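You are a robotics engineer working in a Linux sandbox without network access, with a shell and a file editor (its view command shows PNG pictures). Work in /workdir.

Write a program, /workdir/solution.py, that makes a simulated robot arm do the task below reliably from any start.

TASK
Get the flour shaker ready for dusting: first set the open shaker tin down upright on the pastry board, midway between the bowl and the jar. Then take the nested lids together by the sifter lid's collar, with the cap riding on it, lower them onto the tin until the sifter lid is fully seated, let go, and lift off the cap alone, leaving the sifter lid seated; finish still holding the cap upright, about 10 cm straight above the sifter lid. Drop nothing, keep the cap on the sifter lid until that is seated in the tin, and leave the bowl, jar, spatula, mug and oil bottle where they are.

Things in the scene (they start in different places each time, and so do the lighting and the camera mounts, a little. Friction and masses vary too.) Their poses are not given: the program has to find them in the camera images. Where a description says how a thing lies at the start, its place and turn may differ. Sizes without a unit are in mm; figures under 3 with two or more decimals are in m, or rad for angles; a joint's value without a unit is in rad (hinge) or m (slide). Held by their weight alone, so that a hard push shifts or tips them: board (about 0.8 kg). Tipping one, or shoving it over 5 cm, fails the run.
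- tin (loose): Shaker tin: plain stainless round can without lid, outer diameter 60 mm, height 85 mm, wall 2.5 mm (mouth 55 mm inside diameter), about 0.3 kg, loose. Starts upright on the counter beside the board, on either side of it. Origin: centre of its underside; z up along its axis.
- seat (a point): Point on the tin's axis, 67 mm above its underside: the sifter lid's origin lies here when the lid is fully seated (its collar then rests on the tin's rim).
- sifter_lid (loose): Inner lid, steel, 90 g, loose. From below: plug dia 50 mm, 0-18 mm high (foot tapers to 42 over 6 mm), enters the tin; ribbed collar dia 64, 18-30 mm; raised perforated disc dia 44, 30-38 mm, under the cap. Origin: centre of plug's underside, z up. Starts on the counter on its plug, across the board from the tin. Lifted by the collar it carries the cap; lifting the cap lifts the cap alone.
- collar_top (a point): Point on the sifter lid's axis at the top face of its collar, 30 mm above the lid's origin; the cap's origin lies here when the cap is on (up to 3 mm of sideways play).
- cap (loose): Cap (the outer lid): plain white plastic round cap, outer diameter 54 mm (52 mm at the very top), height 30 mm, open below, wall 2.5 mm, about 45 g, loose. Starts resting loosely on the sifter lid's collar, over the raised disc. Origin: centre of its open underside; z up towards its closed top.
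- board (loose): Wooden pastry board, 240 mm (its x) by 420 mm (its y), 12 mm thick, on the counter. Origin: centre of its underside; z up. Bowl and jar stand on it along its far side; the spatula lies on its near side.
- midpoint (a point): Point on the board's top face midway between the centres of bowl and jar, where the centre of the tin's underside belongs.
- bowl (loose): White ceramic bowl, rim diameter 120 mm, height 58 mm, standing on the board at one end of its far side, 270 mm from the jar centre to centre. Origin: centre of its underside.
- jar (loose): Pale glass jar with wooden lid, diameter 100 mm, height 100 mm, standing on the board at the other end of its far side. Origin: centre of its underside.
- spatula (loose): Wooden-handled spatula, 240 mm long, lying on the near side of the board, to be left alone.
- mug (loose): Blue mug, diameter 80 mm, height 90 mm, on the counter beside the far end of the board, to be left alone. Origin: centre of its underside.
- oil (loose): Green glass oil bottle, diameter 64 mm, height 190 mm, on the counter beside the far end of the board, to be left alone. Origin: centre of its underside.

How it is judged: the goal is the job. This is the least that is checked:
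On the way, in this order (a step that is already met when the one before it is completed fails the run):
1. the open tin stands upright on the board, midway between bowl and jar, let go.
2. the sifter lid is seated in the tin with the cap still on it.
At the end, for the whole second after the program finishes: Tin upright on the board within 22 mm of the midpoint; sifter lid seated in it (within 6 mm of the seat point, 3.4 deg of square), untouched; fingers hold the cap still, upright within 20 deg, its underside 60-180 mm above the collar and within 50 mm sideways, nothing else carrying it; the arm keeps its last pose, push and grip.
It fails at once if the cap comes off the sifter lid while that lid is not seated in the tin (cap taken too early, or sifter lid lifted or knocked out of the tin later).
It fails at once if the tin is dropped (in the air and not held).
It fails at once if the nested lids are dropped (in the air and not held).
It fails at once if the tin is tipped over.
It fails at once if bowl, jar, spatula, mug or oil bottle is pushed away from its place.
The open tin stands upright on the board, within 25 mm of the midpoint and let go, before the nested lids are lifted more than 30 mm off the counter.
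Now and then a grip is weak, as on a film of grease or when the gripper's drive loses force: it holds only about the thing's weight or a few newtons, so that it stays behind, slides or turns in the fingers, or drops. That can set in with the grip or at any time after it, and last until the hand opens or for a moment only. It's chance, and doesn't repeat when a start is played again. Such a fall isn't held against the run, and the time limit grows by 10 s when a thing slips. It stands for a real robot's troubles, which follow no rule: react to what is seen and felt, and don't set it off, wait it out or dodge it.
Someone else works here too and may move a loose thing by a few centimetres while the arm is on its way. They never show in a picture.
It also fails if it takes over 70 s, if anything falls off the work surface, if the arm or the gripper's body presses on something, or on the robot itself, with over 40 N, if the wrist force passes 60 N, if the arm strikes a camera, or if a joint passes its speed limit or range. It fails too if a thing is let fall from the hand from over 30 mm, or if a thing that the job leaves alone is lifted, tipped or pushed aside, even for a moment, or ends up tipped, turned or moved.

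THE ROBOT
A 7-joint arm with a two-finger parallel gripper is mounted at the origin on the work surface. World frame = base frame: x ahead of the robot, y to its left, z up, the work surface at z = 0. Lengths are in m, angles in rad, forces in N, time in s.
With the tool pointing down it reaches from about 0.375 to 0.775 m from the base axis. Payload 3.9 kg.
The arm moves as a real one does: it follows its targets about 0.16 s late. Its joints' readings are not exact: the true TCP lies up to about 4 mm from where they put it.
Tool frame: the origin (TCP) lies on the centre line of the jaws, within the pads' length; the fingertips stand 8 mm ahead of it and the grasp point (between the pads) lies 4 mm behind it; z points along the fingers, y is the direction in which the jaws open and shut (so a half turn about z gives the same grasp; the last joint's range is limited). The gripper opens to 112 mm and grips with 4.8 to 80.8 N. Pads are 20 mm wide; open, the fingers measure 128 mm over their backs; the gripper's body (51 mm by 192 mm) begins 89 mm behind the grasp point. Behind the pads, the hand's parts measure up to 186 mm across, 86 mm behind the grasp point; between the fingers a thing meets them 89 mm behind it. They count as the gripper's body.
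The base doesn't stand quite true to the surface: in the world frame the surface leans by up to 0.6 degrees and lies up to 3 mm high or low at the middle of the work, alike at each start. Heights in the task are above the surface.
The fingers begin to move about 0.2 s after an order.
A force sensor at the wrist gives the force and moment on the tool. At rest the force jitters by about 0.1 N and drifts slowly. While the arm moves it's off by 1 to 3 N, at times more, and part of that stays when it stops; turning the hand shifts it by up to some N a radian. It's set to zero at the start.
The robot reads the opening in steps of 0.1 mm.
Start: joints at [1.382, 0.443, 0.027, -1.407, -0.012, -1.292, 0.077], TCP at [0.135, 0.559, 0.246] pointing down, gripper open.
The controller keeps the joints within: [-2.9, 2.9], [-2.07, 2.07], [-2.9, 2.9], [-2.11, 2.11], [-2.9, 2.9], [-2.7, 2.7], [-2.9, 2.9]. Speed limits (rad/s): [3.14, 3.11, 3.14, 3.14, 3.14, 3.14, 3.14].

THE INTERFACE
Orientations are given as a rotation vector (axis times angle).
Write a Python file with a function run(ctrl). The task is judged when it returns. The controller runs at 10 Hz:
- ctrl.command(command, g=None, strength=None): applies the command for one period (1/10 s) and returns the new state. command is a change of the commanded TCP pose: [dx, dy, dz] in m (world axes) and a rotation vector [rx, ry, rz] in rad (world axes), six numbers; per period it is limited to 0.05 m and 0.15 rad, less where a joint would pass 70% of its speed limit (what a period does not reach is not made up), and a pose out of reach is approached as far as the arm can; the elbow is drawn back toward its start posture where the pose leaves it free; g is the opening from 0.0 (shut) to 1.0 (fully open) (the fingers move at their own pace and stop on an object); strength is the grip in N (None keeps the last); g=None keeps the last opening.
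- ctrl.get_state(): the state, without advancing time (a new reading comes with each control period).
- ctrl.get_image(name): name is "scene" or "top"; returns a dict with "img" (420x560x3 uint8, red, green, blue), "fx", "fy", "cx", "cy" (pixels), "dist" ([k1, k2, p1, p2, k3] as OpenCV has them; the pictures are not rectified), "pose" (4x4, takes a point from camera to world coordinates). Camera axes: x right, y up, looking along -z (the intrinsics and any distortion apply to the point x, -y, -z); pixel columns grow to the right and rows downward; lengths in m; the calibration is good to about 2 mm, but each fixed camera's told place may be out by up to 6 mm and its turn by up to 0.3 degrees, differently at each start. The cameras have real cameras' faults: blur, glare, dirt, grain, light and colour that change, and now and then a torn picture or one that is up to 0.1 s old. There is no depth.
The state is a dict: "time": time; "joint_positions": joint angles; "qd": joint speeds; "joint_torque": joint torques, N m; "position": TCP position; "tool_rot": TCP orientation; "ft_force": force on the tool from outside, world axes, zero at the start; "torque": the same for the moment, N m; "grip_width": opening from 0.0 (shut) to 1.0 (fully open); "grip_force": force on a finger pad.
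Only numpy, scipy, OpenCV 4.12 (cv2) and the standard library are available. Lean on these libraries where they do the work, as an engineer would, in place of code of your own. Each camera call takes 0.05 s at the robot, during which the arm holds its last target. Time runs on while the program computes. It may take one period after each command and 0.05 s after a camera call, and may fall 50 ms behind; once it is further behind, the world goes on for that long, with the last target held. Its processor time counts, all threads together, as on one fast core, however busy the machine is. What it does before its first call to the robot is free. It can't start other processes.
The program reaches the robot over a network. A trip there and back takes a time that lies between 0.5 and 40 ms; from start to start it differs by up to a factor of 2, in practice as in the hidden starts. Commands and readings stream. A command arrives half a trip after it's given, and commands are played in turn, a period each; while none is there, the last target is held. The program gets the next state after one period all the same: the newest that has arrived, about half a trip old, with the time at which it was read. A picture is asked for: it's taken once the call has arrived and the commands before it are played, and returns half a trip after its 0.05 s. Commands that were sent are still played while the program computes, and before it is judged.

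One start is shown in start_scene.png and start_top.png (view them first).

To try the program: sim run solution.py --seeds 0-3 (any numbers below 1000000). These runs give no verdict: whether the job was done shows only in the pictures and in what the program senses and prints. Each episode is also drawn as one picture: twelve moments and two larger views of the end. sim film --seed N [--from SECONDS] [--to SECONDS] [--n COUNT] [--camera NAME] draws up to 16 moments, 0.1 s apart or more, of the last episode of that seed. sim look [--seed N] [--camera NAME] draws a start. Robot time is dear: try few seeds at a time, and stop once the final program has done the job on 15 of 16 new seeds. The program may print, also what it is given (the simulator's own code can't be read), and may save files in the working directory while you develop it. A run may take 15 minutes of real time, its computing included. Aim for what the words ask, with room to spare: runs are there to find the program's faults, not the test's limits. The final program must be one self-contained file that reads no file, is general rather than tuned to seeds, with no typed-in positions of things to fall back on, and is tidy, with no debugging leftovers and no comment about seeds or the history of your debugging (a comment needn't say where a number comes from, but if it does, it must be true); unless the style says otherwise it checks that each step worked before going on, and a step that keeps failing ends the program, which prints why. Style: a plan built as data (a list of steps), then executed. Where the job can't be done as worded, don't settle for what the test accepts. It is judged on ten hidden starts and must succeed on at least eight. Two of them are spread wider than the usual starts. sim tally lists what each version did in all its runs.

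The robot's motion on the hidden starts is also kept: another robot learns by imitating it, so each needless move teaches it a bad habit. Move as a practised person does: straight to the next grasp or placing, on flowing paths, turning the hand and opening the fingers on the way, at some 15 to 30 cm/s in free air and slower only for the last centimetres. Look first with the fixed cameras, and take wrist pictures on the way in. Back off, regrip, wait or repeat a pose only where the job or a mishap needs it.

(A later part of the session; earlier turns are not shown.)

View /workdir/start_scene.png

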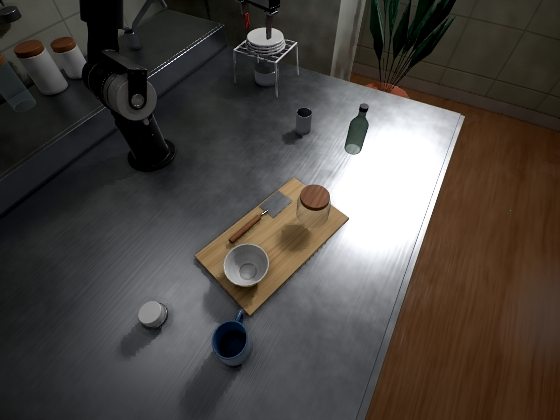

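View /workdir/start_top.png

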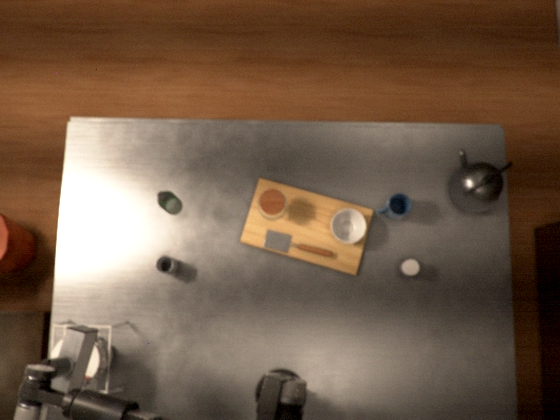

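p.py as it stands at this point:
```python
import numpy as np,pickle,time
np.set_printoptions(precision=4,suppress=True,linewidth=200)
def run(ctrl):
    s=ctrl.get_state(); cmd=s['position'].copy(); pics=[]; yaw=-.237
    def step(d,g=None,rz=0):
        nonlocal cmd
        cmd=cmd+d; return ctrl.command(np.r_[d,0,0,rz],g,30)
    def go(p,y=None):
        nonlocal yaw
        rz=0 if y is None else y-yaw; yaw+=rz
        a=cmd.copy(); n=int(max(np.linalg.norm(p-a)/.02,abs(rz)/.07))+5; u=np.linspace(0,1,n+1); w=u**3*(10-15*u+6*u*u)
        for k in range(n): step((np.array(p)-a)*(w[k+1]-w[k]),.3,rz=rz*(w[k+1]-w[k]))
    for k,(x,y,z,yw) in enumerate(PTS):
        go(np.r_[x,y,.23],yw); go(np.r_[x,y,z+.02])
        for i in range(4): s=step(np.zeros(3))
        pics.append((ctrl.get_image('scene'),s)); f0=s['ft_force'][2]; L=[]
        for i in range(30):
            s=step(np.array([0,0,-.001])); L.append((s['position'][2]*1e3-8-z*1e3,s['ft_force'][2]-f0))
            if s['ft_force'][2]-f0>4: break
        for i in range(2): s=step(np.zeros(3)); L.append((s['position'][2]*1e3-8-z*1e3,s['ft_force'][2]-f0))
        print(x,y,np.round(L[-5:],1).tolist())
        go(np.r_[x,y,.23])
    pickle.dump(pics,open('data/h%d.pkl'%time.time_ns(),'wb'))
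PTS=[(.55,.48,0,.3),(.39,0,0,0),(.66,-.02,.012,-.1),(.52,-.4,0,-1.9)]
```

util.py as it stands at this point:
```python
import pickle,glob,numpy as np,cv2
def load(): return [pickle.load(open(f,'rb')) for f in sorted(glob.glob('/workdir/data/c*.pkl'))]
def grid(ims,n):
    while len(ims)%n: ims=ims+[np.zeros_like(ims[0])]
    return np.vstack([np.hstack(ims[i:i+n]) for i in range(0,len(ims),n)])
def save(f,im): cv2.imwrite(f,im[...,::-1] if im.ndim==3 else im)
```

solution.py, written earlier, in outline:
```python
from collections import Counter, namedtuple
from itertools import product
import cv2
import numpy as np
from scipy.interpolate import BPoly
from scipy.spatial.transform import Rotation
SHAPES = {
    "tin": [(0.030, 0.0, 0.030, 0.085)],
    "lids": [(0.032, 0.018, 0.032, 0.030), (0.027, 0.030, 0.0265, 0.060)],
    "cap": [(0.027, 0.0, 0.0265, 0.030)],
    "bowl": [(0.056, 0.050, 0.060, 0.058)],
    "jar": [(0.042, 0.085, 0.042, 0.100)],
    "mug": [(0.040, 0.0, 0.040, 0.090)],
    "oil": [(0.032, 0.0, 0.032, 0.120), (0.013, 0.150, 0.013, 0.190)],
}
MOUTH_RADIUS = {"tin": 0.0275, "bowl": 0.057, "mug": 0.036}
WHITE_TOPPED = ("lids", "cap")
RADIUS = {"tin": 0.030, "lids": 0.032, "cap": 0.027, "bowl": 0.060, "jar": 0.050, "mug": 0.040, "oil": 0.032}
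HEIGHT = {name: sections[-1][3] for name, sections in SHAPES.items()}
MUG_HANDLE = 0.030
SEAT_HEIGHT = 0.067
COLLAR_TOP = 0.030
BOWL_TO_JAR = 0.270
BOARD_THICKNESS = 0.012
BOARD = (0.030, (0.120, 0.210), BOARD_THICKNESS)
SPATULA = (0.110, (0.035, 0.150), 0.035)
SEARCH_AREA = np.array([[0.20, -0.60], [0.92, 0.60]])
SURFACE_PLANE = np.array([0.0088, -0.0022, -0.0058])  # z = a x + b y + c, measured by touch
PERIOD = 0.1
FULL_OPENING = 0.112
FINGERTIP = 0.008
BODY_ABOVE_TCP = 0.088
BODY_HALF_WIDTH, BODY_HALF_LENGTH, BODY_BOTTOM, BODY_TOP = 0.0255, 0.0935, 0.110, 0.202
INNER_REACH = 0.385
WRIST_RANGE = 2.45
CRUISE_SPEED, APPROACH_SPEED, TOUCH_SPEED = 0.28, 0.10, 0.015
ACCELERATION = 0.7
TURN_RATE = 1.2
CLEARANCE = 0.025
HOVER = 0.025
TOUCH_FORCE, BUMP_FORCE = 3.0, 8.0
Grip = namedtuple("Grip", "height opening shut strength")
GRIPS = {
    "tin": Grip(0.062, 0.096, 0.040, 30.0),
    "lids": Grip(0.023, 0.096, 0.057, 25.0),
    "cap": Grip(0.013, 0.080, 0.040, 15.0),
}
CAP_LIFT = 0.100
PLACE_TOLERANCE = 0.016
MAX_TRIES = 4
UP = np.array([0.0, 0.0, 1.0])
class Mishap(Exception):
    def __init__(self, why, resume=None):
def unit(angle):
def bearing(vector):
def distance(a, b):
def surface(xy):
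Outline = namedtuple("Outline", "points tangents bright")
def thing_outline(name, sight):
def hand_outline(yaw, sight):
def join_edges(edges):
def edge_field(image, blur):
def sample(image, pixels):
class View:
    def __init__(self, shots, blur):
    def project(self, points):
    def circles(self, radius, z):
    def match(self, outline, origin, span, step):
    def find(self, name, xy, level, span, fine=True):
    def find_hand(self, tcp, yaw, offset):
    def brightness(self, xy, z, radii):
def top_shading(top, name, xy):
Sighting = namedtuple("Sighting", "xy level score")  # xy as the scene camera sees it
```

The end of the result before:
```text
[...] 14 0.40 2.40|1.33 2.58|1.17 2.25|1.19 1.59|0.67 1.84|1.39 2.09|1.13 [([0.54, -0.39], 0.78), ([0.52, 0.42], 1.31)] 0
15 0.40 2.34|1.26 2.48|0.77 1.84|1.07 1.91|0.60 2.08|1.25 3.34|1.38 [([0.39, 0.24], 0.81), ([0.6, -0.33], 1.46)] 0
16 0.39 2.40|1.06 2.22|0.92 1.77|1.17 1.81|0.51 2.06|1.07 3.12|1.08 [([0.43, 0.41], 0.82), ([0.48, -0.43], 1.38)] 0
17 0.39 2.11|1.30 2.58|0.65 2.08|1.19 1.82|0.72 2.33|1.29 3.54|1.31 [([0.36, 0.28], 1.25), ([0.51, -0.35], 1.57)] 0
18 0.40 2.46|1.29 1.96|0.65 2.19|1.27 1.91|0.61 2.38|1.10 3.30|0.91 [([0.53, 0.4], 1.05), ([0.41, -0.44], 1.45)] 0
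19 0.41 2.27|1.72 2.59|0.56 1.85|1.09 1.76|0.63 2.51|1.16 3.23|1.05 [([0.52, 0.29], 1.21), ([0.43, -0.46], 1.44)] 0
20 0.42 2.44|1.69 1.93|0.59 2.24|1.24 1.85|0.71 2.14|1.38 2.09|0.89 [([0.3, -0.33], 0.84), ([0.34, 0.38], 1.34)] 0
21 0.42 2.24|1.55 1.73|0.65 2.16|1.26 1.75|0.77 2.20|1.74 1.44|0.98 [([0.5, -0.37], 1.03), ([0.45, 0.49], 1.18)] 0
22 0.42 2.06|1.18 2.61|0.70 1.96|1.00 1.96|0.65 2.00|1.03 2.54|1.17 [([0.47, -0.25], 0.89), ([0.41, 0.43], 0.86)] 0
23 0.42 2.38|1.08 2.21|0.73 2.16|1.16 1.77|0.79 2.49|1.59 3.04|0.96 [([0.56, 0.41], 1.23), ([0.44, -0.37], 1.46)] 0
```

```bash
cd /workdir; cat > calib.tpl <<'E'

def run(ctrl):
    import pickle,time
    job=Job(ctrl); arm,w=job.arm,job.world; job.survey(); out=[]
    for name in('tin','lids'):
        g=GRIPS[name]; arm.opening=.1
        yaw=job.choose_yaw(job.grasp_point(name),.1,[name])
        job.travel(job.above(name),yaw); w.follow(name,w.look())
        p=job.grasp_point(name); arm.line(p,.1,guarded=True); arm.wait(4)
        out.append((name,'pre',ctrl.get_image('scene'),arm.state))
        d=-np.sign(arm.wrist_turn(p,yaw))*np.pi/2
        for y in(yaw,yaw+d,yaw):
            if y!=arm.target[3]:
                for u in np.linspace(arm.target[3],y,15)[1:]: arm.step(np.r_[p,u])
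                arm.wait(3)
            arm.close_on(name); arm.wait(8); print(name,arm.width,arm.state['grip_force'],arm.state['ft_force'])
            arm.release(.09); arm.wait(2)
            out.append((name,'post',ctrl.get_image('scene'),arm.state))
        if name=='tin':
            arm.close_on(name); arm.wait(8)
            for i in range(9):
                arm.step(arm.target-[0,0,.0006*(i<6),0]); print(round(arm.tcp[2]*1e3,1),arm.state['ft_force'].round(1),round(arm.width*1e3,1))
            arm.release(.1)
        arm.line(job.above(name),.1); arm.wait(4)
        out.append((name,'hover',ctrl.get_image('scene'),arm.state))
    pickle.dump(out,open('data/k%d.pkl'%time.time_ns(),'wb'))
E
cat solution.py calib.tpl > p.py; sim run p.py --seeds 13; sim run p.py --seeds 20;  sim run p.py --seeds 6 | grep -v '^ *[0-9]'
cat > t9.py <<'E'
from util import *; from solution import *; import solution
for f in sorted(glob.glob('data/k*.pkl')):
  for name,k,sh,s in pickle.load(open(f,'rb')):
    V=View([sh],.6); p=s['position']; yaw=bearing(Rotation.from_rotvec(s['tool_rot']).apply([0,1,0]))
    o,sc=V.find_hand(p,yaw,np.zeros(2)); q,s2=V.find(name,p[:2]+o,0,.012)
    u=unit(bearing(V.eye-p)); M=np.array([u,[-u[1],u[0]]])
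    print(name,k,p.round(2),'tan %.2f yaw %4.0f'%(distance(V.eye[:2],p[:2])/(V.eye[2]-p[2]-.15),np.degrees(yaw-bearing(V.eye-p))%180),'hand',(M@o*1e3).round(1),round(sc,2),'obj-hand',(M@(q-p[:2]-o)*1e3).round(1),round(s2,2))
  print()
E
python3 t9.py
```

```text
seed 13: ran (29.87 s, 0.45 s of it while the program computed)
  peaks (forces smoothed over 0.04 s; joint_speed as a share of its limit): {'wrist_N': 41.13, 'joint_speed': 0.33}; upsets: ['tin was moved 32 mm at 1.7 s']
  printed:
    tin 0.05916117752007136 29.970811333340635 [ 0.27975593  0.01649457 -2.16592073]
    tin 0.060012417484388944 30.000605487512075 [ 0.61972269  0.67316893 -1.0163739 ]
    tin 0.05916117752007136 29.993559123736304 [-1.06693726 -1.75550416  9.96419048]
    58.8 [0.3 0.1 1.1] 59.2
    58.8 [-0.9 -0.7  6.9] 59.2
    58.7 [-2.4 -1.5 13.8] 59.2
    58.7 [-3.8 -2.4 20.6] 59.2
    58.6 [-5.3 -3.3 27.7] 59.2
    58.6 [-5.6 -3.6 32.8] 59.2
    58.6 [-6.7 -4.1 38.5] 59.2
    58.6 [-6.9 -4.1 39.9] 59.2
    58.6 [-6.9 -4.4 40.3] 59.2
    lids 0.06341737734165924 24.999974370002747 [ 0.84397366  0.38778389 -0.69363614]
    lids 0.06341737734165924 25.00013619661331 [ 1.53099655 -0.00833581 -1.75907169]
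    lids 0.06341737734165924 25.006223022937775 [0.05815541 1.7156303  5.97382297]
seed 13 drawn, picture: /workdir/pics/film_29_13.png
1 run
seed 20: ran (31.06 s, 0.39 s of it while the program computed)
  peaks (forces smoothed over 0.04 s; joint_speed as a share of its limit): {'wrist_N': 27.72, 'joint_speed': 0.33}; upsets: ['tin was moved 26 mm at 2.4 s']
  printed:
    tin 0.060296164139161466 29.907563084307185 [-1.90630471 -0.47411109  6.90166388]
    tin 0.05830993755575379 29.995246694306843 [ 1.0729134  -0.7600245  -3.57164973]
    tin 0.060296164139161466 29.957735569259967 [-1.7580565  -0.84266638  8.9601118 ]
    60.6 [-1.  -0.2  1.2] 60.3
    60.6 [-1.5 -0.4  4.5] 60.3
    60.5 [-2.4 -0.6  9. ] 60.3
    60.5 [-3.3 -0.7 13.2] 60.3
    60.5 [-3.9 -0.8 17.4] 60.3
    60.5 [-4.6 -0.9 21.4] 60.3
    60.4 [-5.4 -1.  25.4] 60.3
    60.4 [-5.5 -1.  26.3] 60.3
    60.4 [-5.7 -1.1 26.8] 60.3
    lids 0.06341737734165924 25.00004768371582 [ 1.20479597  0.00275975 -1.44726372]
    lids 0.06341737734165924 25.000154078006744 [ 1.26750199 -1.64043244 -1.45703   ]
    lids 0.06341737734165924 25.00501424074173 [0.07586344 1.01034752 6.34214441]
seed 20 drawn, picture: /workdir/pics/film_30_20.png
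1 run
seed 6: ran (30.3 s, 0.39 s of it while the program computed)
  peaks (forces smoothed over 0.04 s; joint_speed as a share of its limit): {'wrist_N': 21.17, 'joint_speed': 0.33}
  printed:
    tin 0.05830993755575379 29.93290763319237 [-1.21381735 -1.34454006  3.66007746]
    tin 0.060296164139161466 29.99898920272244 [ 0.16111594 -1.11202586 -3.51768342]
    tin 0.05830993755575379 9.778085235448088 [-0.02301125  0.11825581  1.10646272]
    lids 0.0635592506690455 11.112787574529648 [ 0.33703684 -0.91739074 -0.54722869]
    lids 0.06341737734165924 24.999786615371704 [-0.32789438 -1.92372924  0.59844047]
    lids 0.06341737734165924 24.999837577342987 [ 0.18909461 -0.80400169 -1.45954906]
seed 6 drawn, picture: /workdir/pics/film_31_6.png
tin pre [0.31 0.36 0.06] tan 1.62 yaw   67 hand [ 7.3 -7.6] 1.57 obj-hand [-5.5  1.7] 0.96
tin post [0.31 0.36 0.06] tan 1.62 yaw   67 hand [ 6.8 -7.7] 1.61 obj-hand [-6.1  3.9] 0.97
tin post [0.31 0.36 0.06] tan 1.62 yaw  157 hand [ 5.7 -4.5] 2.11 obj-hand [-4.7 -1. ] 0.44
tin post [0.31 0.36 0.06] tan 1.62 yaw   67 hand [ 7.3 -7.6] 1.59 obj-hand [-5.   3.3] 0.91
tin hover [0.31 0.36 0.11] tan 1.80 yaw   67 hand [ 7.9 -6.6] 1.66 obj-hand [-5.9  3.3] 1.0
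lids pre [ 0.55 -0.31  0.02] tan 0.42 yaw  115 hand [-2.6 -7.6] 1.42 obj-hand [10.8  1.8] 0.73
lids post [ 0.55 -0.31  0.02] tan 0.42 yaw  115 hand [-6.4 -1.1] 1.44 obj-hand [12.5 -2.3] 0.64
lids post [ 0.55 -0.31  0.02] tan 0.42 yaw   25 hand [-7.6 -5.5] 0.94 obj-hand [3.6 1.9] 0.39
lids post [ 0.55 -0.31  0.02] tan 0.42 yaw  115 hand [-3.1 -7.5] 1.48 obj-hand [10.2  4.9] 0.56
lids hover [ 0.55 -0.31  0.09] tan 0.48 yaw  115 hand [-6.1 -0.9] 1.41 obj-hand [ 3.5 -1. ] 1.1

tin pre [0.5  0.3  0.06] tan 1.40 yaw   67 hand [ 4.2 -4.7] 0.96 obj-hand [-4.   6.6] 1.09
tin post [0.5  0.3  0.06] tan 1.39 yaw   66 hand [ 3.3 -4. ] 0.97 obj-hand [-2.2  6.8] 1.02
tin post [0.5  0.3  0.06] tan 1.40 yaw  157 hand [ 4.5 -0.8] 0.96 obj-hand [ 4.5 -0.4] 0.51
tin post [0.5  0.3  0.06] tan 1.40 yaw   67 hand [ 4.2 -4.7] 0.97 obj-hand [1.7 5.8] 1.09
tin hover [0.5  0.3  0.12] tan 1.55 yaw   67 hand [ 5.  -3.8] 1.25 obj-hand [1.  5.2] 1.17
lids pre [ 0.43 -0.46  0.02] tan 0.56 yaw  113 hand [-3.5  2.9] 1.5 obj-hand [ 4.  -1.1] 0.76
lids post [ 0.43 -0.46  0.02] tan 0.56 yaw  113 hand [-3.8  3.3] 1.41 obj-hand [ 4.4 -1.5] 0.7
lids post [ 0.43 -0.46  0.02] tan 0.56 yaw   23 hand [-7.5 -1.3] 0.91 obj-hand [4.8 0.5] 0.4
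lids post [ 0.43 -0.46  0.02] tan 0.56 yaw  113 hand [-3.8  3.3] 1.47 obj-hand [ 3.3 -3.5] 0.66
lids hover [ 0.43 -0.46  0.09] tan 0.63 yaw  113 hand [-3.5  3.3] 1.4 obj-hand [ 2.9 -3.5] 1.11

tin pre [0.5  0.46 0.06] tan 1.60 yaw   68 hand [-2.1 -6.4] 1.76 obj-hand [1.6 4.9] 1.07
tin post [0.5  0.46 0.06] tan 1.60 yaw   68 hand [-2.5 -6.2] 1.72 obj-hand [-0.9  2.4] 0.98
tin post [0.5  0.46 0.06] tan 1.60 yaw  158 hand [-5.1 -4.6] 1.83 obj-hand [ 2.2 -2.4] 0.52
tin post [0.5  0.46 0.06] tan 1.60 yaw   68 hand [-2.6 -6.6] 1.77 obj-hand [-0.6  1.9] 0.95
tin hover [0.5  0.46 0.12] tan 1.76 yaw   68 hand [-2.5 -5.1] 1.92 obj-hand [1.8 0.3] 1.0
lids pre [ 0.35 -0.3   0.02] tan 0.74 yaw  111 hand [-4.9  0.3] 1.45 obj-hand [3.8 0.1] 0.77
lids post [ 0.35 -0.3   0.02] tan 0.74 yaw  111 hand [-5.   0.7] 1.45 obj-hand [13.4  0.5] 0.71
lids post [ 0.35 -0.3   0.02] tan 0.74 yaw   21 hand [-7.4 -1.5] 1.29 obj-hand [3.7 0.5] 0.36
lids post [ 0.35 -0.3   0.02] tan 0.74 yaw  111 hand [-5.4  0.4] 1.49 obj-hand [15.2 -0.9] 0.88
lids hover [ 0.35 -0.3   0.09] tan 0.83 yaw  111 hand [-4.4  0. ] 1.62 obj-hand [2.5 0.1] 1.27
```

```bash
cd /workdir; cat > t10.py <<'E'
from util import *; from solution import *; import solution
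ims=[]
for f in sorted(glob.glob('data/k*.pkl')):
  R=pickle.load(open(f,'rb'))
  for name,k,sh,s in [R[i] for i in(2,3,8,9)]:
    V=View([sh],.6); p=s['position']; yaw=bearing(Rotation.from_rotvec(s['tool_rot']).apply([0,1,0]))
    o,sc=V.find_hand(p,yaw,np.zeros(2)); q,s2=V.find(name,p[:2]+o,0,.012); b=np.r_[q,surface(q)]
    U=V.project(np.vstack([hand_outline(yaw,V.eye-p).points+p+np.r_[o,0],thing_outline(name,V.eye-b).points+b]))
    n,z=(80,6) if name=='tin' else (160,3)
    x,y=((U.min(0)+U.max(0))/2).astype(int)-n//2; y=min(max(y,0),420-n);x=max(x,0)
    im=cv2.resize(V.image[y:y+n,x:x+n].astype(np.uint8),None,fx=z,fy=z,interpolation=2)
    for u in U: cv2.circle(im,tuple(np.round((u-[x,y]+.5)*z-.5).astype(int)),1,(0,255,0))
    ims.append(im)
save('pics/z.png',grid(ims,4))
E
python3 t10.py
```

View /workdir/pics/z.png

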